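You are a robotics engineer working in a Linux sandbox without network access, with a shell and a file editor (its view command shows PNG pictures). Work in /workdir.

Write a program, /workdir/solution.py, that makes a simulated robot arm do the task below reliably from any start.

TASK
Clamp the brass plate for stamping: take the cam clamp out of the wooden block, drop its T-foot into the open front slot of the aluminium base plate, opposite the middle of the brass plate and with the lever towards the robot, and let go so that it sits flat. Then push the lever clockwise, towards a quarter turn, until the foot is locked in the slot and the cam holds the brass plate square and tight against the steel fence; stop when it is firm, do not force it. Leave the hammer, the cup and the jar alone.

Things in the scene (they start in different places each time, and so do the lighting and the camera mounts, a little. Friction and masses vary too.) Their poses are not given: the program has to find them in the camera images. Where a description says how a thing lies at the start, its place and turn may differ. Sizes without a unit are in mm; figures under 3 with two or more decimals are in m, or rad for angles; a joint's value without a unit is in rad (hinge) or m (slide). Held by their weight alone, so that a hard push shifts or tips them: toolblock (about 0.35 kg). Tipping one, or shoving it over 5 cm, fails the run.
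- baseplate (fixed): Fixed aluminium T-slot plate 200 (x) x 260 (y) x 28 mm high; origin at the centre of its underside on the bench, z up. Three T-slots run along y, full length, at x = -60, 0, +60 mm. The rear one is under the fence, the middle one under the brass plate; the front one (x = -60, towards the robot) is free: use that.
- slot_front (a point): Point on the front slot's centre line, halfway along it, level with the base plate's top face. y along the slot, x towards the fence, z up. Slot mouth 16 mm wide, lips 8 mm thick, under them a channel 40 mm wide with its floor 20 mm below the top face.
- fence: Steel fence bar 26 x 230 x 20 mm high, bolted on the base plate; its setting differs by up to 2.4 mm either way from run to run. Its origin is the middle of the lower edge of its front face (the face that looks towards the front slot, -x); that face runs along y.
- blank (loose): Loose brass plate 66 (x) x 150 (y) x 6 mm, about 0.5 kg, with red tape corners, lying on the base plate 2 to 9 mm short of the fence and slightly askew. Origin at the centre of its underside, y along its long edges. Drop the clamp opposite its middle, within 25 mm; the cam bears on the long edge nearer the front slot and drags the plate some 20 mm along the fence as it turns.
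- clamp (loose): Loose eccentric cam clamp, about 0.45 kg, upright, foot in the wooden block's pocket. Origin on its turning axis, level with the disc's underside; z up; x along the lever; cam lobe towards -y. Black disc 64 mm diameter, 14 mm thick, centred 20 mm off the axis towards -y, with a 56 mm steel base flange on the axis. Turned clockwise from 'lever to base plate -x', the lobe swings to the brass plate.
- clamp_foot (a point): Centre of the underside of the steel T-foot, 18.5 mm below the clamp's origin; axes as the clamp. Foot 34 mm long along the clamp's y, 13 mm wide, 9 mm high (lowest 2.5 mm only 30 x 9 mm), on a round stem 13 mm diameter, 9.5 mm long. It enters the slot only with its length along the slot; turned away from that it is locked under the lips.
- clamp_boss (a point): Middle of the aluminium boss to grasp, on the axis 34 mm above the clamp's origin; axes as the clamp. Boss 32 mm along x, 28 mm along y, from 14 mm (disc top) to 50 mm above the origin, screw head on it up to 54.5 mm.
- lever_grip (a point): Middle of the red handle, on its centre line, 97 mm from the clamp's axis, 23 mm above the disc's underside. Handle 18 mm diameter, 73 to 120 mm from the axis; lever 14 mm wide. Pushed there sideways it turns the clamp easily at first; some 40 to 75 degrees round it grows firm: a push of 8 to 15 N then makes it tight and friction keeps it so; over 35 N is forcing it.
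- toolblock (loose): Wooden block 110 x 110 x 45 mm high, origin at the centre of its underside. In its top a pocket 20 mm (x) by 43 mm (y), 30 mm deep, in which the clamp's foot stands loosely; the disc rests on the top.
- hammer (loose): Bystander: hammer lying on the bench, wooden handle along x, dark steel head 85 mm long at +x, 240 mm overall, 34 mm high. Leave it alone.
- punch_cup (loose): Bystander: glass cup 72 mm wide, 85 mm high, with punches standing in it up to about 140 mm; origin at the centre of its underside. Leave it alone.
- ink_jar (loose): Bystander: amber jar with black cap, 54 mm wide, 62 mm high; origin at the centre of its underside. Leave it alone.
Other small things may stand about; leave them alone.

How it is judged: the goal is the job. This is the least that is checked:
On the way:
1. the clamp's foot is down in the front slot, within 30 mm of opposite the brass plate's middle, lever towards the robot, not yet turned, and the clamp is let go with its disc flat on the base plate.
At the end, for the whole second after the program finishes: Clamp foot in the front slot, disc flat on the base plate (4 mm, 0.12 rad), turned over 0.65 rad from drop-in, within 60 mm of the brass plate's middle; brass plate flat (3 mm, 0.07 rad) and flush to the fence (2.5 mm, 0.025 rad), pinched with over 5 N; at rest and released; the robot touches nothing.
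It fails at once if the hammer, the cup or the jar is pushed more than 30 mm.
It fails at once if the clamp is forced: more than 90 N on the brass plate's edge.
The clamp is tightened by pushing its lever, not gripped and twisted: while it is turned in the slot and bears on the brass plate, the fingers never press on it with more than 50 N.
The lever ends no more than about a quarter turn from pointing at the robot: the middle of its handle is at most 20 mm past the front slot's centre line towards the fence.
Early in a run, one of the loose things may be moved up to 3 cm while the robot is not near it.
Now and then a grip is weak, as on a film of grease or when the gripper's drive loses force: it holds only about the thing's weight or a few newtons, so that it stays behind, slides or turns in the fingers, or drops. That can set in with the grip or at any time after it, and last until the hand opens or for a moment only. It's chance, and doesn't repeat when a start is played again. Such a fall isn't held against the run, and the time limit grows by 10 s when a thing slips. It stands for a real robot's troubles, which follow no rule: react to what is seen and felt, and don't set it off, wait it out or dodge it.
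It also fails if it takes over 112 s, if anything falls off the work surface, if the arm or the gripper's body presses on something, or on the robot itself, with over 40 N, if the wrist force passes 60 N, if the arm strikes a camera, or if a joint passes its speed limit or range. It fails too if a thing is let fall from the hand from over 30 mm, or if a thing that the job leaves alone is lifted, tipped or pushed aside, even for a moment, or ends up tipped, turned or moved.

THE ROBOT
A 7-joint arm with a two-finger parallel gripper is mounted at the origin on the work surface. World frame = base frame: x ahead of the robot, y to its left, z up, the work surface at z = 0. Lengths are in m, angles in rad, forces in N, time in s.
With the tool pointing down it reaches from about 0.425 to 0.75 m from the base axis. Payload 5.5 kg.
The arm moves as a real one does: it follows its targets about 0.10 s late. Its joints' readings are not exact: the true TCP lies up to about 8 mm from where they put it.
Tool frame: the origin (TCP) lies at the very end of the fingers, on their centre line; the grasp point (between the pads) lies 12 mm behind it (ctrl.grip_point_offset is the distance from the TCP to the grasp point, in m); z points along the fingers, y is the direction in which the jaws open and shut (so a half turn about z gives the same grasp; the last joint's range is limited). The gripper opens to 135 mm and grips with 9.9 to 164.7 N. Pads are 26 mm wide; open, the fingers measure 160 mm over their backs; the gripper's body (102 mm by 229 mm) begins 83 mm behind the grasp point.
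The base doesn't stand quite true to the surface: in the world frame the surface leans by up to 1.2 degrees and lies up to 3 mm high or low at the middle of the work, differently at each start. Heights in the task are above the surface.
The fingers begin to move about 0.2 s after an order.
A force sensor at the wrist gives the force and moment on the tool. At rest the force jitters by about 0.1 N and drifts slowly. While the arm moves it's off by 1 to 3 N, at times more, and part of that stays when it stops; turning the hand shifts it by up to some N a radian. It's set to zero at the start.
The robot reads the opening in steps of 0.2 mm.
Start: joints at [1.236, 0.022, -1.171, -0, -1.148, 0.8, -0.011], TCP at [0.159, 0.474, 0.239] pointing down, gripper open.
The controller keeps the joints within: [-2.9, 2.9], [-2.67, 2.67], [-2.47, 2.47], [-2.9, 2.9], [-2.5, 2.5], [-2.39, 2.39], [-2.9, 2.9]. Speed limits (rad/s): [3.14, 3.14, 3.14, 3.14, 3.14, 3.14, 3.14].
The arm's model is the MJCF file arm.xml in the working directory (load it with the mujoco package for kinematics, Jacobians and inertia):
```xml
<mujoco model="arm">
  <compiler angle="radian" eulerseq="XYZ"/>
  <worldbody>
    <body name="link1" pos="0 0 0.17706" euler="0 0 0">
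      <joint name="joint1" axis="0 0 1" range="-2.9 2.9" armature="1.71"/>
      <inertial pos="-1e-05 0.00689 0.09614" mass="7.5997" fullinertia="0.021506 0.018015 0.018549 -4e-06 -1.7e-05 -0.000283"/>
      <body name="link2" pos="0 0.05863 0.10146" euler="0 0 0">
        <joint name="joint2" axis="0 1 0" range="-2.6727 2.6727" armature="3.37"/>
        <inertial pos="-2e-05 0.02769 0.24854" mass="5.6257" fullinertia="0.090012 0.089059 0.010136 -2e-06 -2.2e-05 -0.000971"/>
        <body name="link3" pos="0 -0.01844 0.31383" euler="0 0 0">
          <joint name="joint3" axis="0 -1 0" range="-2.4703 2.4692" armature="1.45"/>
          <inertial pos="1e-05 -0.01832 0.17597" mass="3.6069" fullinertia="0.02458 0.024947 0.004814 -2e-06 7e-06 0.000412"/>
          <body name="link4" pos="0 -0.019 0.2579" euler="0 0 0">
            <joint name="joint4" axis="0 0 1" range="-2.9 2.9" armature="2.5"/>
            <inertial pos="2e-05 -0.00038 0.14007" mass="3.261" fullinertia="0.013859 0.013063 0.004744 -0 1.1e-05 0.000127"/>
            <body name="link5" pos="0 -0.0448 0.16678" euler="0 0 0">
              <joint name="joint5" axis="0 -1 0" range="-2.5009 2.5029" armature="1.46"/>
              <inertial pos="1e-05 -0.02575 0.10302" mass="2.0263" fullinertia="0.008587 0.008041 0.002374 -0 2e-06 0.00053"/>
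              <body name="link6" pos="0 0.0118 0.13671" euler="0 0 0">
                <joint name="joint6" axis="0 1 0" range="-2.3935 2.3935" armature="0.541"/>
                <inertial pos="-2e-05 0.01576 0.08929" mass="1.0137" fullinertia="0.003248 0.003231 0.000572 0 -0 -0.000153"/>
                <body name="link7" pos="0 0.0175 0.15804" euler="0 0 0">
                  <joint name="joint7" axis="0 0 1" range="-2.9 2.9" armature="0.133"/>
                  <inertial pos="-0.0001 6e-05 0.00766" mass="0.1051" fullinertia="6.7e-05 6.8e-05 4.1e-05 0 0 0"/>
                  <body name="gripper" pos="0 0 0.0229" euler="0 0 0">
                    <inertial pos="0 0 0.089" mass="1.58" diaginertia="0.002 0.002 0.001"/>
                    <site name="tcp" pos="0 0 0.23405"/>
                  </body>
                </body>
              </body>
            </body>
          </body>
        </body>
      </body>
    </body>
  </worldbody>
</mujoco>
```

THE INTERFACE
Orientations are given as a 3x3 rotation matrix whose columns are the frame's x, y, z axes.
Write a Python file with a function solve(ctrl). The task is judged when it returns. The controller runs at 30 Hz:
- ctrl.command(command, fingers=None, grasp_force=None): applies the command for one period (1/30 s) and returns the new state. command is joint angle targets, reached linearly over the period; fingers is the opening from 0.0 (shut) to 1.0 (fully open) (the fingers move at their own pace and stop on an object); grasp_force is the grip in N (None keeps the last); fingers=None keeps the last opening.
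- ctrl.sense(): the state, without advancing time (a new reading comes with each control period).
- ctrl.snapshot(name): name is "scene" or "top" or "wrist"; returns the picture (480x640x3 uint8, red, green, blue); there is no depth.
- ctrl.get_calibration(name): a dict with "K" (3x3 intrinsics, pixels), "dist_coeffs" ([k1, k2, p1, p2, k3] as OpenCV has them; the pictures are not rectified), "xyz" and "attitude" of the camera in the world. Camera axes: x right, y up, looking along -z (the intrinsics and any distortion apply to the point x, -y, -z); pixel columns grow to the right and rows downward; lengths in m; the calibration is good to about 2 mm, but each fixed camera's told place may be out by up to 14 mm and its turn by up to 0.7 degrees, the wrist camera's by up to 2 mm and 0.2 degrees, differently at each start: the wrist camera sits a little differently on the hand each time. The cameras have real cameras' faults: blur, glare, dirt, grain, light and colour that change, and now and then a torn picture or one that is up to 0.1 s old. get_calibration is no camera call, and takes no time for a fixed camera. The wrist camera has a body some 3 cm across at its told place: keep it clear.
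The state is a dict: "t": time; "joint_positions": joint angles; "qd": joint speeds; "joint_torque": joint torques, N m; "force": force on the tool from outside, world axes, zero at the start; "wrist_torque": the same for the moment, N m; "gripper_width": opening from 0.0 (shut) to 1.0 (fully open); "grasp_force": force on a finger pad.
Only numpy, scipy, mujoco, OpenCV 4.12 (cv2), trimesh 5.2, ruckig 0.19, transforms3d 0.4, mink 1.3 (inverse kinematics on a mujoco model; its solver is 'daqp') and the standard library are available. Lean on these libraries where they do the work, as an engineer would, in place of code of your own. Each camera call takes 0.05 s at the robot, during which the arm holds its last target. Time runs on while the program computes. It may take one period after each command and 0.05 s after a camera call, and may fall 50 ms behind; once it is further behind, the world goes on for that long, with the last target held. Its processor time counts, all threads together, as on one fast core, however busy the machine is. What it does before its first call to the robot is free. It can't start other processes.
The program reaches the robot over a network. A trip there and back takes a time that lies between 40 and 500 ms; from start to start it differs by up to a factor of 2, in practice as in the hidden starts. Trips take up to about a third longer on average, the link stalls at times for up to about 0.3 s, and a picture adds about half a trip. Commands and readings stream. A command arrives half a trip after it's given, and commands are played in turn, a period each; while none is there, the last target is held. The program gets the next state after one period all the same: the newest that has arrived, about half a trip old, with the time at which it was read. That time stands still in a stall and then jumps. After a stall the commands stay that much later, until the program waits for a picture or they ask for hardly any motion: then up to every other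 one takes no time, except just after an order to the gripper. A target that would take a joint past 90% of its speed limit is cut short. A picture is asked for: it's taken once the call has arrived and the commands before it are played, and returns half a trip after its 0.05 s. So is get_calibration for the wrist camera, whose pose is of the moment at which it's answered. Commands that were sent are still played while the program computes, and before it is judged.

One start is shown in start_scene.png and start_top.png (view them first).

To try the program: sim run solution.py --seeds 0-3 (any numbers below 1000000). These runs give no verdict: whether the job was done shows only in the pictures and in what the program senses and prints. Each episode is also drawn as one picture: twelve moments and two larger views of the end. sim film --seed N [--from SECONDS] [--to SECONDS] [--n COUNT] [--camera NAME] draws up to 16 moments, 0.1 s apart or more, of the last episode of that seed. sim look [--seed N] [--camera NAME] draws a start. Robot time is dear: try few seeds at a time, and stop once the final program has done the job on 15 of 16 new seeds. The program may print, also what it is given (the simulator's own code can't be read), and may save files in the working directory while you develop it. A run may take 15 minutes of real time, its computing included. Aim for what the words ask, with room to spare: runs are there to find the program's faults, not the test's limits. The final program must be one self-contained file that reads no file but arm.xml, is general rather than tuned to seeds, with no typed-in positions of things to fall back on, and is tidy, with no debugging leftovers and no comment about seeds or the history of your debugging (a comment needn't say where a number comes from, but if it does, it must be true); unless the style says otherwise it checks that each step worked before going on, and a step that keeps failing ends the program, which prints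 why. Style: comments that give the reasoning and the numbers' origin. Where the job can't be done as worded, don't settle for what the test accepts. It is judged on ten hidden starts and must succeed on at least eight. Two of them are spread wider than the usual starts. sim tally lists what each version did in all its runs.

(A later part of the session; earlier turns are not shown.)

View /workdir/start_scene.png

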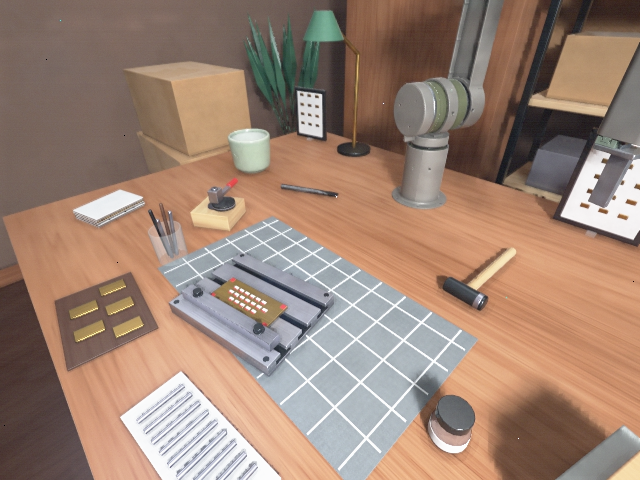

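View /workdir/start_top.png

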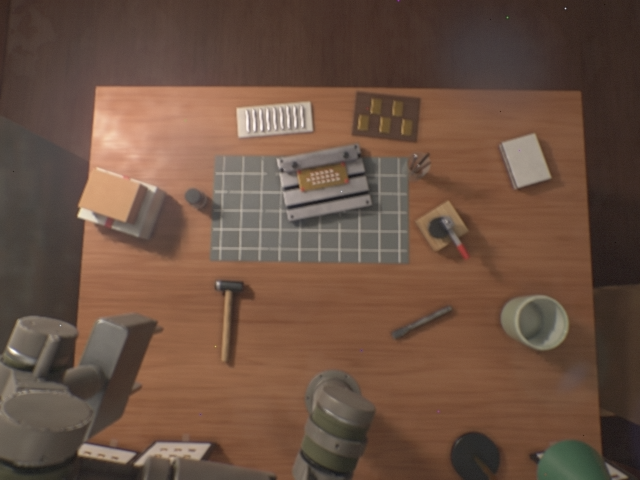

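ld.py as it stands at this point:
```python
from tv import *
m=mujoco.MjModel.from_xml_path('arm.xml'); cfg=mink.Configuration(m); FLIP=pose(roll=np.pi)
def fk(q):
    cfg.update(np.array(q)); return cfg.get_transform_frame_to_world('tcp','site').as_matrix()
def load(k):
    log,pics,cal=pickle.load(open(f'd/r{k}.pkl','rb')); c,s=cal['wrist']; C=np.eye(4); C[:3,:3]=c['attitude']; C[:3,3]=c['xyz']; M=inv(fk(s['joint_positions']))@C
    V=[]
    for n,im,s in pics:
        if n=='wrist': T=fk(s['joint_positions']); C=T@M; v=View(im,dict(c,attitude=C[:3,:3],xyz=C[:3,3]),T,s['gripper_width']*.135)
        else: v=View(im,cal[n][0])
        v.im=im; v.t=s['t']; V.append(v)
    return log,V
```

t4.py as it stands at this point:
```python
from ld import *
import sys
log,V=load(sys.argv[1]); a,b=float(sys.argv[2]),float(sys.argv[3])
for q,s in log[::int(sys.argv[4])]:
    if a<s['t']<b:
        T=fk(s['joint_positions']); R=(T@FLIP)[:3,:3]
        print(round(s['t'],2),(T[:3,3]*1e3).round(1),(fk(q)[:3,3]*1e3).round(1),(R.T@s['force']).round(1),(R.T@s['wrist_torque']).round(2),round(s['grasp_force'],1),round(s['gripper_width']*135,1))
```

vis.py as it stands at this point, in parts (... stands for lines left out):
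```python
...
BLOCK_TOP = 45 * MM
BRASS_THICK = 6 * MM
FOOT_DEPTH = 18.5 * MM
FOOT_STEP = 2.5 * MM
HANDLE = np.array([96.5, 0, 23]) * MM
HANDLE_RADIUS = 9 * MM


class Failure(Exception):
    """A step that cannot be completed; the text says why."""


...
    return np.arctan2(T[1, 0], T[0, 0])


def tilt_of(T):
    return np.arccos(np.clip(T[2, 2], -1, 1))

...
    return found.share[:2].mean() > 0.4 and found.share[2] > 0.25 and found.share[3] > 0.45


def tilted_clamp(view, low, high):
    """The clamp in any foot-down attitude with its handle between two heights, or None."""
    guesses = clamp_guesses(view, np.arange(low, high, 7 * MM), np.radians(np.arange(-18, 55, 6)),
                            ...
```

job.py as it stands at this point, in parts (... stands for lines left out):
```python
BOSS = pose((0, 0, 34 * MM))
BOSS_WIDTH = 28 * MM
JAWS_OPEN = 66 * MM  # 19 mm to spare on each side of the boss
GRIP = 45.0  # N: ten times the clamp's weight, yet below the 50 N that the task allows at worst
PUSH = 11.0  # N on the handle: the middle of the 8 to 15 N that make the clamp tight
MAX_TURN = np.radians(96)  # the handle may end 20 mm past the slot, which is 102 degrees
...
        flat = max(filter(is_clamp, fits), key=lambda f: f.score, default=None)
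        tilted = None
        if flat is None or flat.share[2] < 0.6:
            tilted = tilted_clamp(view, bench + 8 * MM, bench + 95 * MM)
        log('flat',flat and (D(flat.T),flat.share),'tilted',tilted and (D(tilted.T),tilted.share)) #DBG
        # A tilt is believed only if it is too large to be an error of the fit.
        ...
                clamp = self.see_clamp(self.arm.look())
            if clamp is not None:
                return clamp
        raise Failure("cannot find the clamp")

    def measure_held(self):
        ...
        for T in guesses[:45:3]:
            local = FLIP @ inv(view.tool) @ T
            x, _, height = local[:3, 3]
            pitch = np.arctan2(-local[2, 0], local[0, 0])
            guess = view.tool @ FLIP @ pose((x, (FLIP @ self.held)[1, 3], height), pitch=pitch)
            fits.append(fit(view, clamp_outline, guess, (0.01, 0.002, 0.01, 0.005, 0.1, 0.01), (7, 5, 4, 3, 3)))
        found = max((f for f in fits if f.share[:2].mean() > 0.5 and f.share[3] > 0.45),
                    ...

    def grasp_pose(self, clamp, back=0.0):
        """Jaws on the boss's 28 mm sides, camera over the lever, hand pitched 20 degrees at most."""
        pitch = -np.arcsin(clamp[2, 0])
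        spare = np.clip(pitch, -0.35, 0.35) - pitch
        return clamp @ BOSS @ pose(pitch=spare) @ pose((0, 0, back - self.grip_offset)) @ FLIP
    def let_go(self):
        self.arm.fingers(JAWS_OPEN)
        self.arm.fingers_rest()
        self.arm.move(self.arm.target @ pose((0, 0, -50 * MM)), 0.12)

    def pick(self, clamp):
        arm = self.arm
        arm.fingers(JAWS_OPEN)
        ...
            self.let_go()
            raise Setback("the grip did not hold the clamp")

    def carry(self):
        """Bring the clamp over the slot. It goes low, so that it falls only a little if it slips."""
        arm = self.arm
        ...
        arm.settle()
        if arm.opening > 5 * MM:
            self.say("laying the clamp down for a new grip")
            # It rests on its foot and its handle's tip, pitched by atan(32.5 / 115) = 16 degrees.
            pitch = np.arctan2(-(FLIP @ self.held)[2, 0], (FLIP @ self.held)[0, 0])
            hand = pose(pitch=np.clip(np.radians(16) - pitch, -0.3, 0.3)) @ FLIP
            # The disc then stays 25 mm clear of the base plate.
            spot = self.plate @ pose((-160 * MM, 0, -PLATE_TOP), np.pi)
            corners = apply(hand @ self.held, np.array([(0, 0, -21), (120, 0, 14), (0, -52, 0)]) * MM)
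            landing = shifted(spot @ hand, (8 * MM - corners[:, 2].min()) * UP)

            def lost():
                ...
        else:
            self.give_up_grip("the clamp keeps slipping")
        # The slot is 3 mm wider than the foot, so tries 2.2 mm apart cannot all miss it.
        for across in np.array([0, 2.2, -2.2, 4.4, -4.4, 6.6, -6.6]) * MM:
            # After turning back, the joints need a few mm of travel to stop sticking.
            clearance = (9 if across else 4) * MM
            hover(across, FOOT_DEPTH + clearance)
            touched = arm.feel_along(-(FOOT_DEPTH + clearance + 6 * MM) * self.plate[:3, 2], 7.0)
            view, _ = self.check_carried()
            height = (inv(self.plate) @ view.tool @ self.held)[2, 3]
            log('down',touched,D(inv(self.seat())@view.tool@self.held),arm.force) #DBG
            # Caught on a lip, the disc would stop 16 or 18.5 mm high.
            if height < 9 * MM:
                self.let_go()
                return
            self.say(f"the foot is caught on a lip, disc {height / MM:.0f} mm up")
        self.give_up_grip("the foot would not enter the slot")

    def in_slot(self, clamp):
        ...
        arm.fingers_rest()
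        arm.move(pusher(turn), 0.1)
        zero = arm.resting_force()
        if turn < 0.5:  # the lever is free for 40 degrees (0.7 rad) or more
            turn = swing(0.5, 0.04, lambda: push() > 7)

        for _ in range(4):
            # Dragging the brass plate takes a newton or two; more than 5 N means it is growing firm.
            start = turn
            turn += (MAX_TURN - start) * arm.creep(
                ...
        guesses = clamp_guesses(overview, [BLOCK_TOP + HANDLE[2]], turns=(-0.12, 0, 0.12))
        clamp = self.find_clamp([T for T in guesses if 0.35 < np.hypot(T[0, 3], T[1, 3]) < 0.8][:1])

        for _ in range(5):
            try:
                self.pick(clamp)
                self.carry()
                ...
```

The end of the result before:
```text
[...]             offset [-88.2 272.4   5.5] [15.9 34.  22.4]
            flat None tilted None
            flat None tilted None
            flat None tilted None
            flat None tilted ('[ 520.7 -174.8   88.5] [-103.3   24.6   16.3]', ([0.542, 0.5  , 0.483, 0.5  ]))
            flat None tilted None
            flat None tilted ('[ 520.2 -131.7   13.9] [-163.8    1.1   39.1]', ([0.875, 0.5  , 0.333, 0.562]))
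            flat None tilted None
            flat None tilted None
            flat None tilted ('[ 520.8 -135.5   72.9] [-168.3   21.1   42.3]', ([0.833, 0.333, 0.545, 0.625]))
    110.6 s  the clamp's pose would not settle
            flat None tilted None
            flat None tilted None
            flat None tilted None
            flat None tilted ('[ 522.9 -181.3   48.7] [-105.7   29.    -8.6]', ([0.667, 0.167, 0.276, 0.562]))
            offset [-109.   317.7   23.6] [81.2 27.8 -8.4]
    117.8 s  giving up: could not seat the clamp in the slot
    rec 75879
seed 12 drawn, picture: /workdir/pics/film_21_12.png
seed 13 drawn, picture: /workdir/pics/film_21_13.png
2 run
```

```bash
cd /workdir; python -c "
from ld import *
V=load(75879)[1]; W=load(74136)[1]
mont([v.im for v in V[6:12]]+[v.im for v in (W[7],W[9],W[-4])],'m.png')
print([round(v.t,1) for v in W])"; python t4.py 74136 38 47 5; sim film --seed 13 --from 14 --to 17 --n 12
```

View /workdir/m.png

```text
[1.0, 4.2, 8.5, 10.5, 13.8, 15.3, 21.0, 24.5, 31.3, 32.8, 39.4, 41.1, 46.7, 51.4, 73.2]
38.12 [500.3  76.5 108.4] [433.8 158.4 104.5] [ 0.5 -1.2 -4.6] [ 0.04  0.07 -0.02] 44.9 27.8
38.27 [487.4  95.7 107.6] [431.8 160.3 104.4] [ 0.8 -0.1 -5.1] [ 0.07  0.08 -0.03] 44.9 27.8
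38.46 [470.7 117.9 106.6] [431.8 160.3 104.4] [ 0.8 -0.4 -3.9] [ 0.05  0.07 -0.01] 44.9 27.8
38.66 [451.4 140.3 105.5] [431.8 160.3 104.4] [ 1.3 -0.6 -3.9] [ 0.03  0.03 -0.01] 44.9 27.8
39.62 [432.  160.2 104.4] [431.7 160.1 101.3] [ 0.4 -0.2 -4.2] [ 0.06  0.06 -0.03] 44.9 27.8
39.77 [431.9 160.2 104.4] [431.3 159.3  88.1] [ 0.3 -0.1 -4.2] [ 0.06  0.04 -0.01] 44.9 27.8
39.98 [431.9 160.2 104.4] [431.  158.7  78.6] [ 0.4 -0.2 -4.2] [ 0.07  0.04 -0.01] 44.9 27.8
40.12 [431.5 160.1 103.9] [431.  158.7  77.9] [ 1.4  0.1 -3.4] [ 0.13 -0.08 -0.02] 44.9 27.8
40.32 [428.4 159.   92.1] [431.  158.7  77.9] [ 1.4  0.3 -4.9] [ 0.08 -0.04 -0.02] 44.9 27.8
41.24 [431.6 157.7  78.6] [431.  158.5  77.5] [ 0.7 -0.6 -4.5] [ 0.07  0.05 -0.03] 44.9 27.8
41.42 [431.3 158.6  78.6] [430.9 158.2  76.7] [ 0.5 -0.8 -4.5] [ 0.04  0.04 -0.02] 44.9 27.8
42.04 [431.2 158.   77.2] [430.9 158.2  76.7] [ 0.7 -0.3 -4.8] [ 0.07  0.05 -0.03] 44.9 27.8
42.18 [431.2 158.   77.2] [431.  158.2  75.7] [ 0.6 -0.4 -4.6] [ 0.07  0.05 -0.03] 44.9 27.8
42.38 [431.  158.8  76.7] [431.  158.3  74.3] [ 0.6 -0.5 -4.2] [ 0.07  0.04 -0.03] 44.9 27.8
42.55 [431.  158.8  76.6] [431.  158.3  73.5] [ 0.6 -0.4 -4.2] [ 0.08  0.06 -0.02] 44.9 27.8
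42.72 [430.4 158.6  76. ] [431.  158.3  73.3] [ 0.5 -0.1 -4.4] [ 0.09  0.02 -0.02] 44.9 27.8
42.88 [431.2 158.8  75.1] [431.1 158.3  72.2] [-0.  -0.3 -4.7] [ 0.02  0.1  -0.02] 44.9 27.8
43.04 [430.8 158.7  73.5] [431.1 158.3  70.9] [ 0.4  0.  -5. ] [ 0.06  0.06 -0.01] 44.9 27.8
43.22 [430.9 158.7  73.3] [431.1 158.3  70.3] [ 0.5  0.1 -5. ] [ 0.06  0.04 -0.  ] 44.9 27.8
43.38 [431.  158.7  72.7] [431.2 158.3  69.8] [ 0.4  0.1 -4.8] [ 0.03  0.05 -0.01] 44.9 27.8
43.55 [431.  158.8  71.4] [431.2 158.3  68.7] [ 0.5 -0.1 -5.2] [ 0.04  0.06 -0.02] 44.9 27.8
43.7 [430.9 158.7  70.2] [431.2 158.3  67.4] [ 0.2 -0.2 -4.5] [ 0.06  0.05 -0.01] 44.9 27.8
43.88 [431.1 158.8  70.2] [431.2 158.3  67.1] [ 0.4 -0.  -4.6] [ 0.08  0.04 -0.02] 44.9 27.8
43.99 [431.  158.8  69.6] [431.3 158.3  66.6] [ 0.5 -0.2 -4.6] [ 0.06  0.06 -0.01] 44.9 27.8
44.21 [431.  158.8  68.1] [431.3 158.3  65.8] [ 0.2 -0.6 -5. ] [ 0.08  0.06 -0.03] 44.9 27.8
44.37 [430.9 158.7  67. ] [431.3 158.3  64.5] [ 0.4 -0.1 -5. ] [ 0.07  0.06 -0.01] 44.9 27.8
44.52 [431.2 158.8  67. ] [431.3 158.3  63.9] [ 0.3 -0.2 -4.4] [0.08 0.05 0.  ] 44.9 27.8
44.68 [431.  158.8  66.3] [431.3 158.3  63.4] [ 0.6 -0.3 -4.7] [ 0.07  0.04 -0.02] 44.9 27.8
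44.88 [431.1 158.8  64.8] [431.4 158.3  62.3] [ 0.6 -0.3 -5.1] [ 0.03  0.06 -0.03] 44.9 27.8
45.03 [431.  158.8  63.8] [431.4 158.3  61. ] [ 0.3 -0.4 -5.1] [ 0.05  0.05 -0.02] 44.9 27.8
45.17 [431.1 158.8  63.8] [431.4 158.3  60.7] [ 0.2 -0.3 -4.9] [ 0.06  0.05 -0.02] 44.9 27.8
45.38 [431.4 158.8  63.2] [431.4 158.3  60.5] [ 3.  -2.4  5.1] [-0.48 -0.61 -0.01] 44.9 27.8
45.53 [431.5 158.8  62.9] [431.4 158.3  62.3] [ 5.6 -2.5 17.6] [-0.42 -1.33 -0.02] 44.9 27.8
45.72 [431.5 158.8  62.8] [431.4 158.3  63.2] [ 7.  -1.9 22.8] [-0.28 -1.63 -0.02] 44.9 27.8
45.88 [431.5 158.8  62.8] [431.4 158.3  63.2] [ 7.3 -1.9 24.4] [-0.26 -1.7  -0.03] 44.9 27.8
46.72 [431.5 158.8  62.7] [431.4 158.3  63.2] [ 7.4 -1.8 24.2] [-0.24 -1.71 -0.03] 44.9 27.8
46.9 [431.5 158.8  62.7] [431.4 158.3  63.2] [ 7.3 -1.7 24.3] [-0.25 -1.69 -0.05] 44.9 27.8
picture: /workdir/pics/part_0_13.png
```

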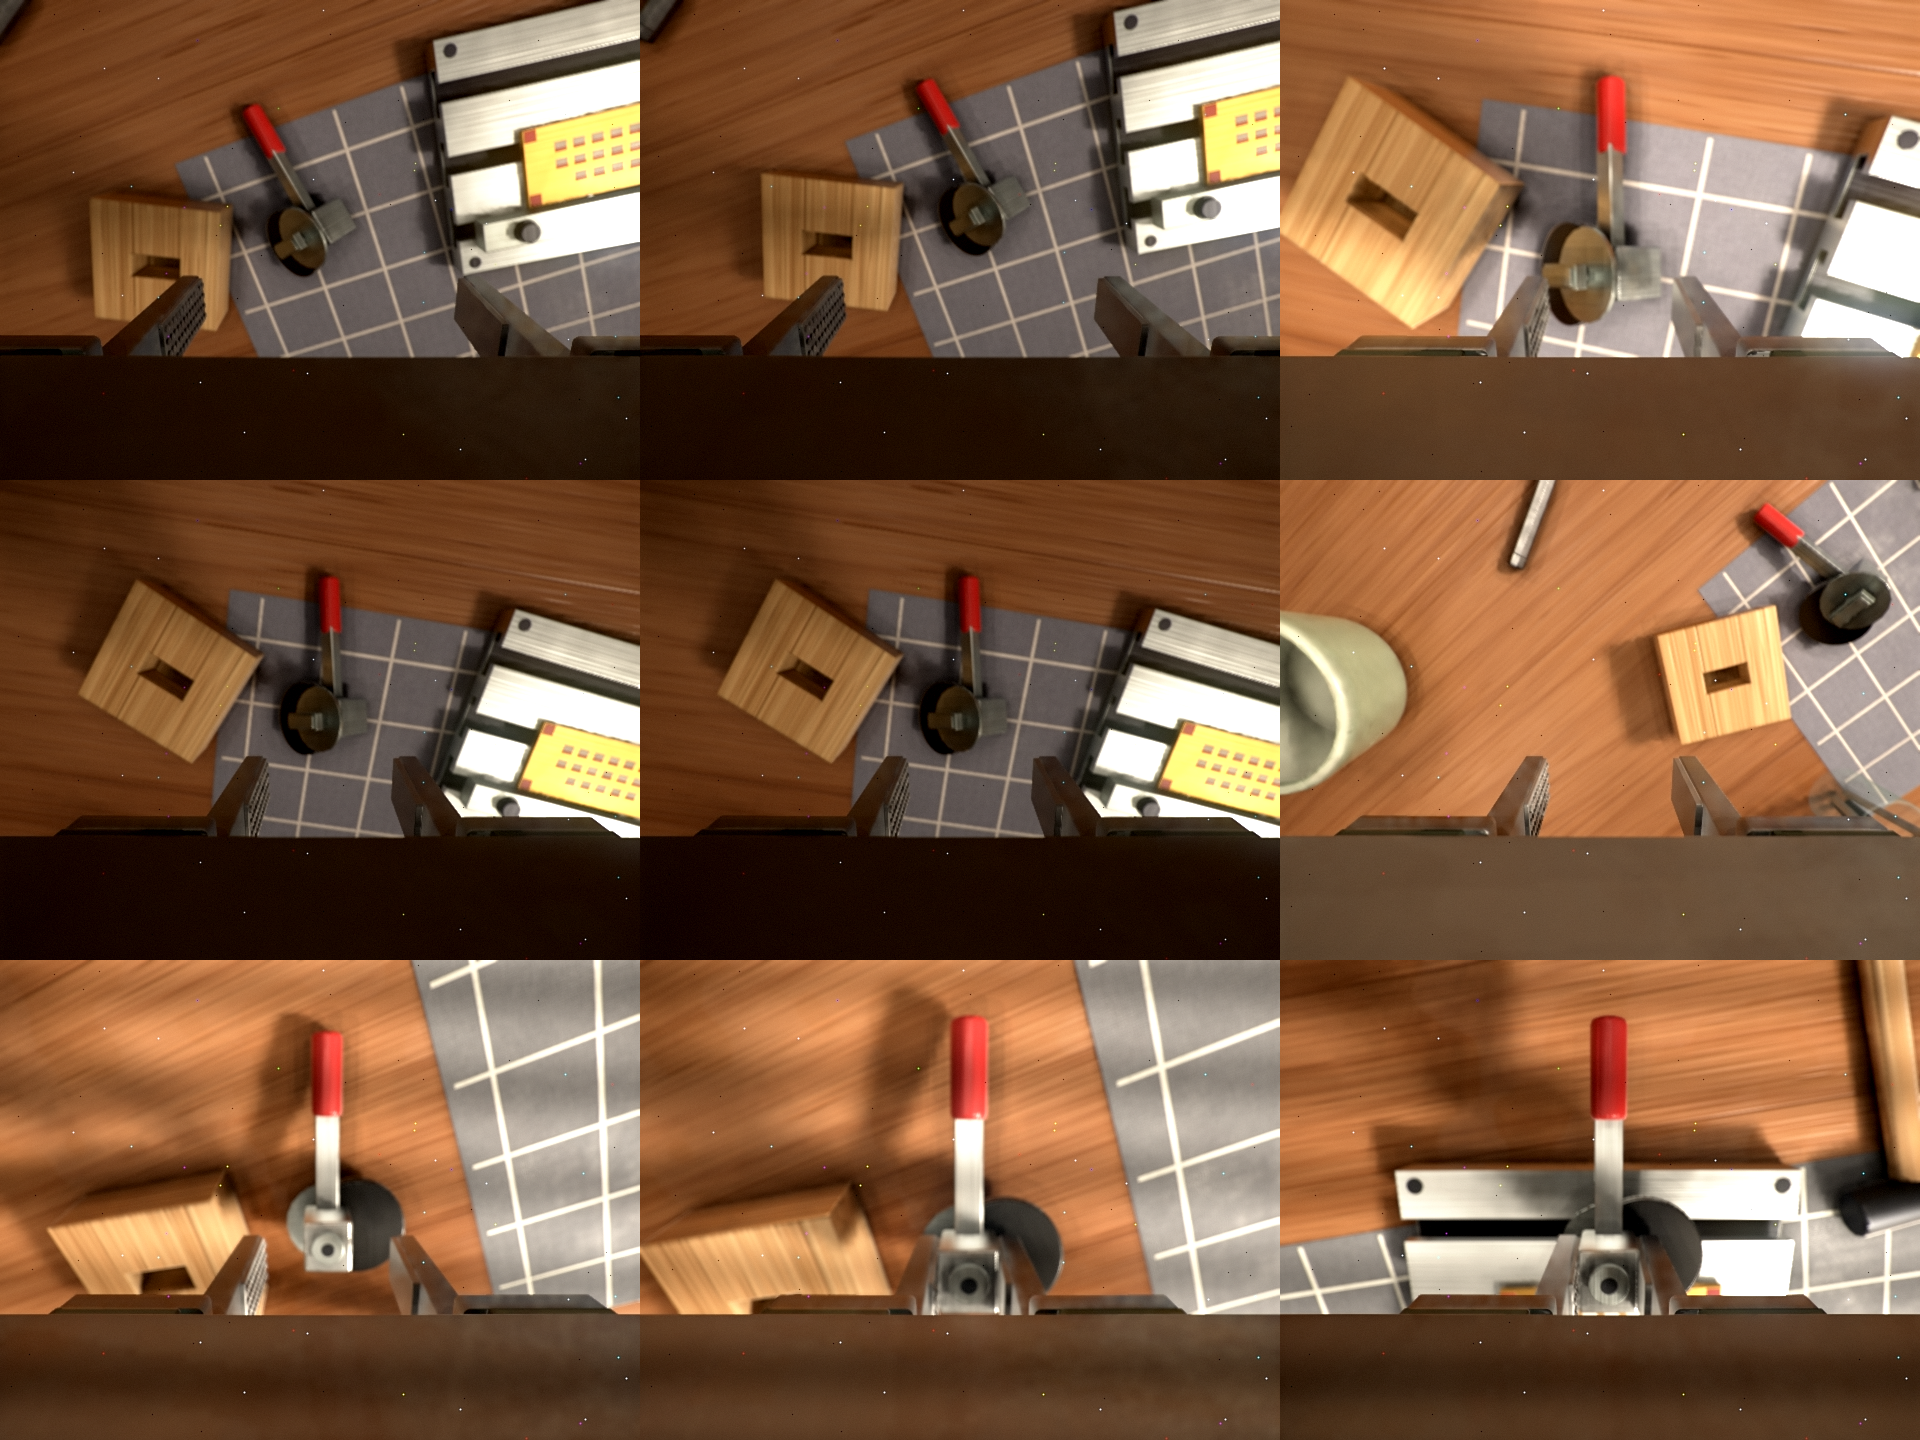

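```bash
cd /workdir; python - <<'E'
s=open('vis.py').read()
a=s.index("def tilted_clamp"); 
s=s[:a]+'''def tilted_clamp(view, bench):
    """The clamp in any foot-down attitude on the bench or on what stands there, or None."""
    guesses = clamp_guesses(view, bench + np.arange(8, 95, 7) * MM, np.radians(np.arange(-18, 55, 6)),
                            np.radians(np.arange(-30, 43, 6)))
    fits = [fit(view, clamp_outline, T, (0.01, 0.01, 0.01, 0.1, 0.1, 0.1), (7, 5, 4, 3, 3))
            for T in guesses[:60:3]]
    # With so much freedom something always fits a little, so ask for more than of a flat clamp.
    fits = [f for f in fits if is_clamp(f) and f.share[:2].min() > 0.45 and f.share[3] > 0.72
            and apply(f.T, CLAMP_LOW_POINTS)[:, 2].min() > bench - 12 * MM]
    found = max(fits, key=lambda f: f.score, default=None)
    if found is not None and found.T[2, 3] < bench + 32 * MM and abs(pitch_of(found.T) - REST_PITCH) < 0.11:
        # It lies on the bare bench, where its pitch is known better than a picture can tell it.
        yaw, _, roll = Rotation.from_matrix(found.T[:3, :3]).as_euler("ZYX")
        rested = fit(view, clamp_outline, pose(found.T[:3, 3], yaw, REST_PITCH, roll),
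                     (0.005, 0.005, 0.008, 0.05, 0.008, 0.05), (7, 5, 4, 3, 3))
        return rested if is_clamp(rested) else found
    return found
'''
s=s.replace('''HANDLE_RADIUS = 9 * MM
''','''HANDLE_RADIUS = 9 * MM
# Foot, handle tip and lobe: what a clamp outside its pocket rests on.
CLAMP_LOW_POINTS = np.array([(0, 0, -18.5), (120, 0, 14), (0, -52, 0)]) * MM
REST_PITCH = np.arctan(32.5 / 115)  # on the foot's edge and the handle's tip: 16 degrees
''').replace("FOOT_STEP = 2.5 * MM\n","")
s=s.replace('''def tilt_of(T):''','''def pitch_of(T):
    """How far the x axis points below the level."""
    return np.arcsin(np.clip(-T[2, 0], -1, 1))


def tilt_of(T):''')
open('vis.py','w').write(s)

s=open('job.py').read()
s=s.replace("tilted_clamp(view, bench + 8 * MM, bench + 95 * MM)","tilted_clamp(view, bench)")
s=s.replace("""            pitch = np.arctan2(-local[2, 0], local[0, 0])
""","").replace("height), pitch=pitch)","height), pitch=pitch_of(local))")
s=s.replace("pitch = -np.arcsin(clamp[2, 0])","pitch = pitch_of(clamp)")
s=s.replace("""            # It rests on its foot and its handle's tip, pitched by atan(32.5 / 115) = 16 degrees.
            pitch = np.arctan2(-(FLIP @ self.held)[2, 0], (FLIP @ self.held)[0, 0])
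            hand = pose(pitch=np.clip(np.radians(16) - pitch, -0.3, 0.3)) @ FLIP
""","""            hand = pose(pitch=np.clip(REST_PITCH - pitch_of(FLIP @ self.held), -0.3, 0.3)) @ FLIP
""").replace("""            corners = apply(hand @ self.held, np.array([(0, 0, -21), (120, 0, 14), (0, -52, 0)]) * MM)
            landing = shifted(spot @ hand, (8 * MM - corners[:, 2].min()) * UP)""","""            lowest = apply(hand @ self.held, CLAMP_LOW_POINTS)[:, 2].min()
            landing = shifted(spot @ hand, (10 * MM - lowest) * UP)""")
a=s.index("    def pick(self"); b=s.index("    def carry(self")
s=s[:a]+'''    def approach(self, clamp):
        """Bring the open jaws round the boss; returns the clamp's pose as last seen."""
        arm = self.arm
        arm.fingers(JAWS_OPEN)
        # Confirm the pose from just above the screw head; the block may have been moved meanwhile.
        for _ in range(3):
            above = self.grasp_pose(clamp, STANDOFF)
            if np.linalg.norm((above - arm.target)[:2, 3]) > 0.04:  # do not cut across anything
                arm.rise(SAFE_HEIGHT)
                arm.move(shifted(above, (SAFE_HEIGHT - above[2, 3]) * UP))
            arm.move(above, 0.25)
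            before, clamp = clamp, self.see_clamp(arm.look())
            if clamp is None:
                clamp = self.find_clamp([before])
            elif movement(before, clamp) < 10 * MM:
                break
        else:
            raise Setback("the pictures disagree about the clamp's pose")
        if self.flat:  # the fingertips stop 8 mm above the disc, well beyond the error of the fit
            arm.move(self.grasp_pose(clamp), 0.1)
        else:
            arm.move(self.grasp_pose(clamp, 10 * MM), 0.1)
            if arm.feel_along(10 * MM * arm.target[:3, 2], 5.0):
                arm.move(arm.target @ pose((0, 0, -5 * MM)), 0.05)
        return clamp

    def try_grip(self, clamp):
        """Shut the jaws and lift by 10 mm, where a slip does no harm. Returns what is wrong, if anything."""
        arm = self.arm
        arm.fingers(0.0, GRIP)
        arm.fingers_rest()
        if abs(arm.opening - BOSS_WIDTH) > 2 * MM:
            return f"the jaws shut to {arm.opening / MM:.0f} mm, not on the boss"
        # Shutting the jaws squares the boss with them; only its pitch stays as it was.
        local = FLIP @ inv(arm.target) @ clamp
        self.held = self.gripped = FLIP @ pose(local[:3, 3], pitch=pitch_of(local))
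        self.measure_held()
        if arm.state["grasp_force"] < GRIP / 2:
            return f"the jaws press with only {arm.state['grasp_force']:.0f} N"
        before = self.held
        arm.rise(arm.target[2, 3] + 10 * MM, 0.06)
        if self.measure_held() and movement(before, self.held) < 4 * MM and arm.state["grasp_force"] > GRIP / 2:
            return None
        if arm.opening > 5 * MM:
            arm.feel_along(-10 * MM * UP, 5.0)
        return "the clamp slipped as it was lifted"

    def pick(self, clamp):
        for _ in range(3):
            clamp = self.approach(clamp)
            trouble = self.try_grip(clamp)
            if trouble is None:
                return
            self.say(trouble)
            self.let_go()
        raise Setback("no good grip on the clamp")

'''+s[b:]
s=s.replace("pose((0, 0, -50 * MM)), 0.12)","pose((0, 0, -STANDOFF)), 0.12)").replace("GRIP = 45.0","STANDOFF = 48 * MM  # drawn back this far, the fingertips are 16 mm above the screw head\nGRIP = 45.0")
s=s.replace("""        for across in np.array([0, 2.2, -2.2, 4.4, -4.4, 6.6, -6.6]) * MM:
            # After turning back, the joints need a few mm of travel to stop sticking.
            clearance = (9 if across else 4) * MM""","""        offsets, heights = [k * 2.2 * MM for k in (0, 1, -1, 2, -2, 3, -3)], {}
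        while offsets:
            across = offsets.pop(0)
            # After turning back, the joints need a few mm of travel to stop sticking.
            clearance = (9 if heights else 4) * MM""")
s=s.replace("""            # Caught on a lip, the disc would stop 16 or 18.5 mm high.
            if height < 9 * MM:
                self.let_go()
                return
            self.say(f"the foot is caught on a lip, disc {height / MM:.0f} mm up")
""","""            # Caught on a lip, the disc stops 16 or 18.5 mm high. After a slip its height may be
            # several mm out, but then the difference between two tries still tells.
            heights[across] = height
            if height < max(6 * MM, max(heights.values()) - 11 * MM):
                self.let_go()
                return
            self.say(f"the foot seems caught on a lip, disc {height / MM:.0f} mm up")
            deepest = min(heights, key=heights.get)
            if heights[deepest] < height - 11 * MM:
                offsets.insert(0, deepest)
""").replace("touched = arm.feel_along(-(FOOT","arm.feel_along(-(FOOT").replace("log('down',touched,","log('down',")
s=s.replace("""        if turn < 0.5:  # the lever is free for 40 degrees (0.7 rad) or more
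            turn = swing(0.5,""","""        if turn < 0.6:  # the lever is free for 40 degrees (0.7 rad) or more
            turn = swing(0.6,""")
s=s.replace("for _ in range(5):\n            try:","for _ in range(4):\n            try:")
s=s.replace('raise Failure("cannot find the clamp")','raise Failure("cannot find the clamp standing foot down anywhere")')
open('job.py','w').write(s)
E
mk(){ (cat vis.py arm.py job.py rec.py hook.py; echo "N0,DUR,W0=$2,$3,$4") > $1; }
mk devA.py 115 2 28.6; mk devB.py 1e9 1 1; mk devC.py 1e9 1 1
cat >> devB.py <<'E'
_ins=Job.insert
def ins(self):
    Job.insert=_ins; self.check_carried(); self.give_up_grip('TEST')
Job.insert=ins
E
cat >> devC.py <<'E'
_seat=Job.seat
Job.seat=lambda self,height=0.,across=0.: _seat(self,height,across+(.0045 if height>.01 else 0))
E
(sim run devA.py --seeds 14-15;  sim run devB.py --seeds 16-17; sim run devC.py --seeds 18) > o.txt; grep -v -E '^ +(plate|push|brass)' o.txt | sed 's/array//g' | cut -c1-190
```

```text
seed 14: ran (84.82 s, 2.44 s of it while the program computed)
  peaks (forces smoothed over 0.04 s; joint_speed as a share of its limit): {'wrist_N': 26.24, 'joint_speed': 0.44}
  printed:
            flat ('[ 551.4 -242.    50.2] [-176.3    1.1    0.3]', ([0.875, 1.   , 0.593, 1.   ])) tilted ('[ 551.4 -242.7   50.3] [-176.5    1.2    1.1]', ([0.875, 1.   , 0.704, 1.   ]))
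            flat ('[ 551.4 -241.6   50. ] [-176.2    1.2    0.3]', ([0.875, 0.917, 0.5  , 1.   ])) tilted ('[ 551.5 -241.6   50.3] [-176.2    1.4    0.3]', ([0.917, 1.   , 0.619, 1.   ]))
            held [  0.8  -0.5 -22.5] [ 0.2 -0.3  0.2] [0.833 0.917 0.263 1.   ] 44.92957592010498 [-1.025  0.878  0.685]
            held [  0.8  -0.5 -22.5] [ 0.2 -0.2  0.2] [0.958 0.833 0.158 0.938] 44.91601645946503 [ 0.149  0.14  -5.487]
       HOOK
            held [ -2.9   0.6 -26.2] [-0.4  1.   0. ] [0.708 0.5   0.056 0.062] 44.9803501367569 [ 0.183 -0.029 -5.192]
            slipped ('[  0.4  -0.7 -45.2] [ 0.2  1.7 -0.1]', ([1.   , 1.   , 0.632, 1.   ]))
     18.6 s  the clamp has moved 26 mm in the fingers
     19.4 s  laying the clamp down for a new grip
     28.1 s  the clamp has slipped too far in the fingers
            flat None tilted ('[380.6 -45.   14.9] [-168.4   15.7   -0. ]', ([0.667, 0.833, 0.586, 1.   ]))
            offset [ 87.1   8.9 -15.1] [ 1.2 14.5 -0.4]
            flat None tilted ('[379.  -47.1  20.8] [-168.7   15.5    1.5]', ([0.708, 0.917, 0.55 , 0.938]))
            held [ -0.5  -0.7 -22.3] [ 0.4 -0.1  0.1] [0.583 0.833 0.526 0.812] 44.72606956958771 [-0.741  2.048  0.776]
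            held [ -0.9  -0.8 -22.8] [0.2 0.  0.1] [0.833 0.667 0.474 0.938] 44.77145075798035 [ 0.05   0.123 -5.209]
            held [ -0.9  -0.7 -22.5] [0.1 0.1 0.3] [0.958 1.    0.368 1.   ] 44.77186560630798 [ 0.022 -0.097 -4.847]
            held [ -0.7  -0.7 -22.7] [ 0.1 -0.1  0.2] [1.    0.917 0.421 0.875] 44.771432876586914 [ 0.541 -0.262 -4.996]
            held [ -0.2  -0.6 -21.4] [-0.  -0.5  0.1] [0.917 0.75  0.263 1.   ] 44.995890855789185 [-3.193 -1.114 21.438]
            down [-0.4  0.6 -1.4] [-0.  -0.2 -0.2] [-3.193 -1.114 21.438]
            flat ('[466.6 -20.8  30.6] [-169.6    1.2    0.4]', ([0.958, 1.   , 0.444, 1.   ])) tilted ('[466.2 -20.6  28.3] [-169.6    0.1   -0. ]', ([0.958, 0.917, 0.63 , 1.   ]))
            offset [-0.7  1.4 -0.8] [-0.  -0.  -0.1]
     61.3 s  the clamp is seated and let go
     79.6 s  pushed the lever with 10.6 N
            flat ('[462.3  -8.7  31.4] [133.    1.4  -0.7]', ([0.833, 1.   , 0.607, 0.938])) tilted None
     83.1 s  lever turned 57 degrees, clamp 13 mm from the brass plate's middle, brass plate 0.2 degrees off square
            offset [  2.  -12.6   0.6] [-57.4   0.4   0.1]
     83.1 s  done
    rec 45207
seed 15: ran (81.79 s, 3.17 s of it while the program computed)
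  peaks (forces smoothed over 0.04 s; joint_speed as a share of its limit): {'wrist_N': 30.27, 'joint_speed': 0.48}
  printed:
            flat ('[ 442.2 -387.1   40.1] [152.4   0.3  -0.8]', ([0.958, 0.917, 0.593, 1.   ])) tilted ('[ 442.6 -387.6   41.3] [152.3   1.5  -0.5]', ([1.   , 0.917, 0.593, 1.   ]))
            flat ('[ 442.  -386.8   38.9] [152.4   0.3  -0.8]', ([1. , 1. , 0.5, 1. ])) tilted ('[ 442.2 -387.6   40.4] [152.2   1.5  -0.1]', ([1.   , 0.833, 0.545, 1.   ]))
            held [  0.5   1.6 -21.7] [-0.5  0.4 -0. ] [0.958 0.917 0.278 1.   ] 44.85300958156586 [-1.235 -2.071 -0.846]
            held [  0.6   1.5 -22.1] [-0.5  0.3 -0.1] [0.958 0.833 0.278 1.   ] 44.85345482826233 [-0.065 -0.462 -4.72 ]
       HOOK
            held [  0.8   1.4 -23.5] [0.2 0.7 0. ] [0.375 0.417 0.105 0.25 ] 44.98735620683874 [ 0.268 -0.483 -4.449]
            slipped ('[ -3.4   1.8 -50.7] [0.2 5.2 0.1]', ([1.   , 1.   , 0.611, 1.   ]))
     18.7 s  the clamp has moved 37 mm in the fingers
     19.4 s  laying the clamp down for a new grip
     27.2 s  the clamp has slipped too far in the fingers
            flat ('[412.9 127.7  31.5] [166.    0.3  -0.7]', ([0.792, 0.417, 0.259, 0.688])) tilted ('[415.  128.9  17.3] [166.5  15.7  -1.9]', ([0.917, 0.917, 0.517, 1.   ]))
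            offset [ 86.5   8.9 -13.4] [ 0.  15.4 -1.2]
            flat None tilted ('[414.7 137.    8.3] [166.2  10.1 -22.3]', ([1.   , 0.917, 0.522, 0.75 ]))
            flat None tilted ('[414.2 125.6  18.7] [166.4  15.8  -0.8]', ([0.917, 0.75 , 0.75 , 0.812]))
            flat None tilted ('[413.3 129.5  21.8] [166.3  15.7  -1.5]', ([0.833, 0.917, 0.4  , 1.   ]))
            held [  0.7   1.5 -23. ] [-0.2  0.6 -0.1] [0.958 0.917 0.316 0.875] 44.98711109161377 [ 0.652 -2.816  1.978]
            held [  0.9   1.4 -23.1] [-0.1  0.3 -0.1] [0.792 0.75  0.421 0.75 ] 44.986576437950134 [ 0.248 -0.348 -4.518]
            held [  0.7   1.7 -23. ] [-0.2  0.5  0. ] [0.917 1.    0.263 0.938] 44.986492395401 [-0.127 -0.45  -4.51 ]
            held [  0.8   1.7 -23.5] [-0.2  0.2  0.1] [1.    0.667 0.316 0.938] 44.98731851577759 [ 0.293 -0.382 -4.402]
            held [  1.    1.6 -23.1] [-0.3  0.3 -0.1] [0.875 0.667 0.421 1.   ] 45.12172043323517 [-7.318 -5.198 28.215]
            down [ 0.1 -0.  -1.4] [ 0.1  0.1 -0.1] [-7.318 -5.198 28.215]
            flat ('[500.8 118.   30. ] [167.1   0.3  -1. ]', ([1.   , 0.917, 0.481, 1.   ])) tilted ('[501.  118.4  29. ] [167.2   0.3  -1.6]', ([1.   , 1.   , 0.481, 1.   ]))
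            offset [ 0.6  0.3 -0.2] [ 0.2  0.1 -0.1]
     60.2 s  the clamp is seated and let go
     76.7 s  pushed the lever with 10.3 N
            flat ('[503.6 133.2  30.3] [111.   -0.6  -0.9]', ([0.875, 0.917, 0.75 , 1.   ])) tilted None
     80.1 s  lever turned 56 degrees, clamp 19 mm from the brass plate's middle, brass plate 0.1 degrees off square
            offset [  2.1 -18.7   0.1] [-55.9   0.1  -0.1]
     80.1 s  done
    rec 18413
seed 14 drawn, picture: /workdir/pics/film_23_14.png
seed 15 drawn, picture: /workdir/pics/film_23_15.png
2 run
seed 16: ran (86.38 s, 1.9 s of it while the program computed)
  peaks (forces smoothed over 0.04 s; joint_speed as a share of its limit): {'wrist_N': 41.53, 'joint_speed': 0.48}
  printed:
            flat ('[ 603.8 -228.8   53. ] [-171.7    0.8   -0.2]', ([0.917, 1.   , 0.481, 0.938])) tilted ('[ 603.6 -229.5   52.9] [-171.9    0.2    0.6]', ([0.958, 1.   , 0.538, 1.   ]))
            flat ('[ 603.7 -228.5   53.1] [-171.6    0.8   -0.2]', ([1.   , 0.917, 0.636, 1.   ])) tilted None
            held [  0.9  -0.2 -22.1] [ 0.2  0.1 -0. ] [0.875 0.917 0.474 1.   ] 44.81209874153137 [-0.875  3.937  4.143]
            held [  0.8  -0.2 -22.1] [ 0.2  0.3 -0. ] [0.833 0.917 0.474 1.   ] 44.78029489517212 [-0.613  0.035 -5.232]
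            held [  0.9   0.3 -22.6] [ 0.  -0.2  0.2] [1.    0.833 0.263 1.   ] 44.77772533893585 [-0.538  0.319 -4.84 ]
     20.4 s  laying the clamp down for a new grip
     28.8 s  TEST
            flat None tilted ('[335.4 127.4  18.8] [176.2  15.7  -1.1]', ([0.833, 0.917, 0.621, 1.   ]))
            offset [ 91.5  16.1 -14.1] [ 0.7 14.7 -0.5]
            flat None tilted ('[332.6 125.9  23.9] [175.8  15.3   0.3]', ([0.625, 0.917, 0.5  , 1.   ]))
            held [  0.    0.1 -22.2] [-0.2  0.1 -0.1] [0.792 0.667 0.421 0.875] 44.969247579574585 [-0.439  1.713 -0.276]
            held [ -0.3  -0.  -22.6] [-0.1  0.2 -0.1] [0.667 0.917 0.421 0.938] 44.974592328071594 [-0.709  0.09  -5.227]
            held [ -0.4   0.1 -22.3] [-0.1  0.3  0. ] [1.    0.917 0.368 1.   ] 44.9748694896698 [-0.813  0.529 -4.433]
            held [ -0.3   0.1 -22.8] [-0.2  0.1  0. ] [0.917 0.917 0.368 0.875] 44.97522711753845 [-1.04   0.273 -4.648]
            held [  0.3   0.2 -21.9] [-0.1 -0.5  0.1] [0.958 0.917 0.368 0.938] 45.10621190071106 [-4.353 -7.608 30.396]
            down [-0.5  0.  -1.9] [ 0.2 -0.5  0.1] [-4.353 -7.608 30.396]
            flat ('[428.6 139.   33.4] [176.1   0.9  -0.6]', ([0.958, 1.   , 0.481, 1.   ])) tilted ('[428.4 138.7  32.3] [176.    0.3  -0.2]', ([1.   , 1.   , 0.481, 1.   ]))
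            offset [-0.3 -2.  -0.7] [ 0.3 -0.  -0. ]
     62.8 s  the clamp is seated and let go
     81.0 s  pushed the lever with 10.2 N
            flat ('[428.4 155.5  32. ] [118.8   0.2  -1. ]', ([0.875, 0.917, 0.75 , 1.   ])) tilted None
     84.6 s  lever turned 57 degrees, clamp 23 mm from the brass plate's middle, brass plate 0.1 degrees off square
            offset [  1.2 -22.9  -1.9] [-56.9   0.2  -0. ]
     84.6 s  done
    rec 82084
seed 17: ran (70.48 s, 1.71 s of it while the program computed)
  peaks (forces smoothed over 0.04 s; joint_speed as a share of its limit): {'wrist_N': 30.02, 'joint_speed': 0.4}
  printed:
            flat ('[ 465.7 -325.6   45.6] [144.2   0.   -0.9]', ([1.   , 0.833, 0.741, 1.   ])) tilted None
            flat ('[ 465.9 -325.8   44.8] [144.1   0.1  -1. ]', ([1.   , 0.75 , 0.636, 1.   ])) tilted None
            held [  0.2  -0.  -22.5] [-0.1  0.4 -0.1] [0.792 0.917 0.632 0.938] 44.999104142189026 [ 0.306 -1.269 -0.451]
            held [  0.2   0.  -22.5] [-0.1  0.5 -0.1] [1.    0.917 0.684 1.   ] 44.99967098236084 [ 0.456 -0.48  -4.895]
            held [ -0.2   0.1 -22.6] [-0.3  0.7 -0.1] [1.    1.    0.474 1.   ] 45.00028610229492 [ 0.593  0.035 -5.457]
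     17.8 s  laying the clamp down for a new grip
     24.9 s  TEST
            flat None tilted ('[479.8  43.6  22.6] [175.2  16.2  -0.2]', ([0.917, 0.917, 0.655, 1.   ]))
            offset [ 92.8  -4.2 -11.7] [-0.5 15.7  0.7]
            flat None tilted ('[478.2  44.4  24.7] [175.2  16.2  -0.6]', ([0.875, 1.   , 0.273, 1.   ]))
            held [  0.2   0.1 -22.6] [-0.1  0.3 -0.1] [0.792 1.    0.368 1.   ] 44.89632189273834 [ 0.439 -3.301  1.074]
            held [  0.1   0.1 -22.5] [-0.2  0.5 -0. ] [0.833 1.    0.421 1.   ] 44.89245414733887 [ 0.681  0.385 -5.138]
            held [ -0.3   0.1 -22.3] [ 0.   0.9 -0. ] [0.833 0.917 0.632 1.   ] 44.89159941673279 [ 0.442  0.174 -5.017]
            held [ -0.3   0.2 -22.3] [0.  0.9 0. ] [0.958 1.    0.579 1.   ] 44.89017605781555 [ 0.603  0.682 -5.263]
            held [ -0.3   0.  -22.7] [-0.1  1.  -0.1] [0.958 0.917 0.368 1.   ] 45.01111328601837 [-8.023  1.175 29.195]
            down [ 0.2 -0.2 -0.3] [-0.1  0.2 -0.1] [-8.023  1.175 29.195]
            flat ('[571.4  33.3  34.2] [175.9   0.8  -1. ]', ([1.   , 0.917, 0.815, 0.938])) tilted None
            offset [0.3 0.  1.4] [-0.2  0.3 -0. ]
     52.3 s  the clamp is seated and let go
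     65.7 s  pushed the lever with 10.3 N
            flat ('[570.3  42.7  34.7] [128.7  -0.1  -1.2]', ([0.875, 0.833, 0.759, 0.938])) tilted None
     68.8 s  lever turned 47 degrees, clamp 12 mm from the brass plate's middle, brass plate 0.0 degrees off square
            offset [  1.9 -12.1   1.9] [-47.3   0.3  -0.2]
     68.8 s  done
    rec 87641
seed 16 drawn, picture: /workdir/pics/film_25_16.png
seed 17 drawn, picture: /workdir/pics/film_25_17.png
2 run
seed 18: ran (79.22 s, 1.42 s of it while the program computed)
  peaks (forces smoothed over 0.04 s; joint_speed as a share of its limit): {'wrist_N': 39.5, 'joint_speed': 0.5}
  printed:
            flat ('[ 467.4 -238.6   49.1] [-158.6    1.6   -0.1]', ([0.958, 0.917, 0.481, 1.   ])) tilted ('[ 467.3 -239.3   48.4] [-158.8    0.9    0.7]', ([0.958, 1.   , 0.593, 1.   ]))
            flat ('[ 467.1 -238.5   49.1] [-158.5    1.7   -0.2]', ([0.917, 1.   , 0.545, 0.938])) tilted ('[ 466.9 -238.9   48.3] [-158.6    0.8    0.3]', ([0.958, 0.917, 0.636, 0.938]))
            held [  0.3  -0.7 -22. ] [0.1 0.1 0.1] [0.958 0.917 0.211 1.   ] 44.902830719947815 [-2.098 -0.676  5.353]
            held [  0.3  -0.7 -22.3] [0.1 0.  0. ] [0.833 0.917 0.263 1.   ] 44.83752429485321 [ 0.457 -0.354 -5.075]
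            held [  0.3  -0.6 -22.2] [ 0.  -0.   0.1] [0.917 0.917 0.316 1.   ] 44.834593534469604 [ 0.791 -0.084 -5.111]
            held [  0.3  -0.6 -22.3] [0.1 0.  0.1] [1.    0.917 0.158 1.   ] 44.83596682548523 [ 1.156  0.088 -5.173]
            held [  0.3  -0.5 -22.1] [0.  0.  0.1] [0.917 0.833 0.158 1.   ] 44.91968393325806 [-3.475 -5.063 21.989]
            down [-4.9  0.1 17. ] [-0.1  0.1  0.2] [-3.475 -5.063 21.989]
     23.9 s  the foot seems caught on a lip, disc 17 mm up
            held [  0.4  -0.6 -22. ] [ 0.1 -0.   0.1] [0.958 0.833 0.263 1.   ] 44.90214407444 [-5.983 -3.664 32.459]
            down [-6.8 -0.3 17.5] [ 0.1 -0.1  0. ] [-5.983 -3.664 32.459]
     29.7 s  the foot seems caught on a lip, disc 18 mm up
            held [  0.4  -0.6 -22.3] [ 0.1 -0.2  0.1] [1.    0.833 0.316 1.   ] 44.92090165615082 [-4.753 -5.365 25.395]
            down [-2.8 -0.1 14.2] [-0.  -0.1  0.1] [-4.753 -5.365 25.395]
     35.7 s  the foot seems caught on a lip, disc 14 mm up
            held [  0.4  -0.6 -21.8] [ 0.1 -0.1  0.1] [0.958 1.    0.316 1.   ] 44.92141664028168 [-6.479 -4.354 35.128]
            down [-8.9 -0.3 17.6] [0.  0.  0.1] [-6.479 -4.354 35.128]
     41.4 s  the foot seems caught on a lip, disc 18 mm up
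            held [  0.4  -0.7 -22.1] [ 0.1 -0.1  0. ] [0.917 0.833 0.316 1.   ] 44.92824912071228 [-9.592 -2.864 38.195]
            down [-0.8  0.3 -1.5] [-0. -0. -0.] [-9.592 -2.864 38.195]
            flat ('[450.3 169.6  32.6] [167.9   1.5  -1.5]', ([0.958, 1.   , 0.643, 0.938])) tilted None
            offset [-0.5  0.6 -1.7] [-0.2 -0.   0.2]
     55.0 s  the clamp is seated and let go
     74.0 s  pushed the lever with 11.8 N
            flat ('[452.8 190.4  33.6] [101.3  -0.4  -2. ]', ([0.792, 0.917, 0.714, 0.938])) tilted None
     77.5 s  lever turned 67 degrees, clamp 25 mm from the brass plate's middle, brass plate 0.1 degrees off square
            offset [  1.1 -25.1  -1.9] [-66.8   0.5   0. ]
     77.5 s  done
    rec 59440
seed 18 drawn, picture: /workdir/pics/film_26_18.png
1 run
```

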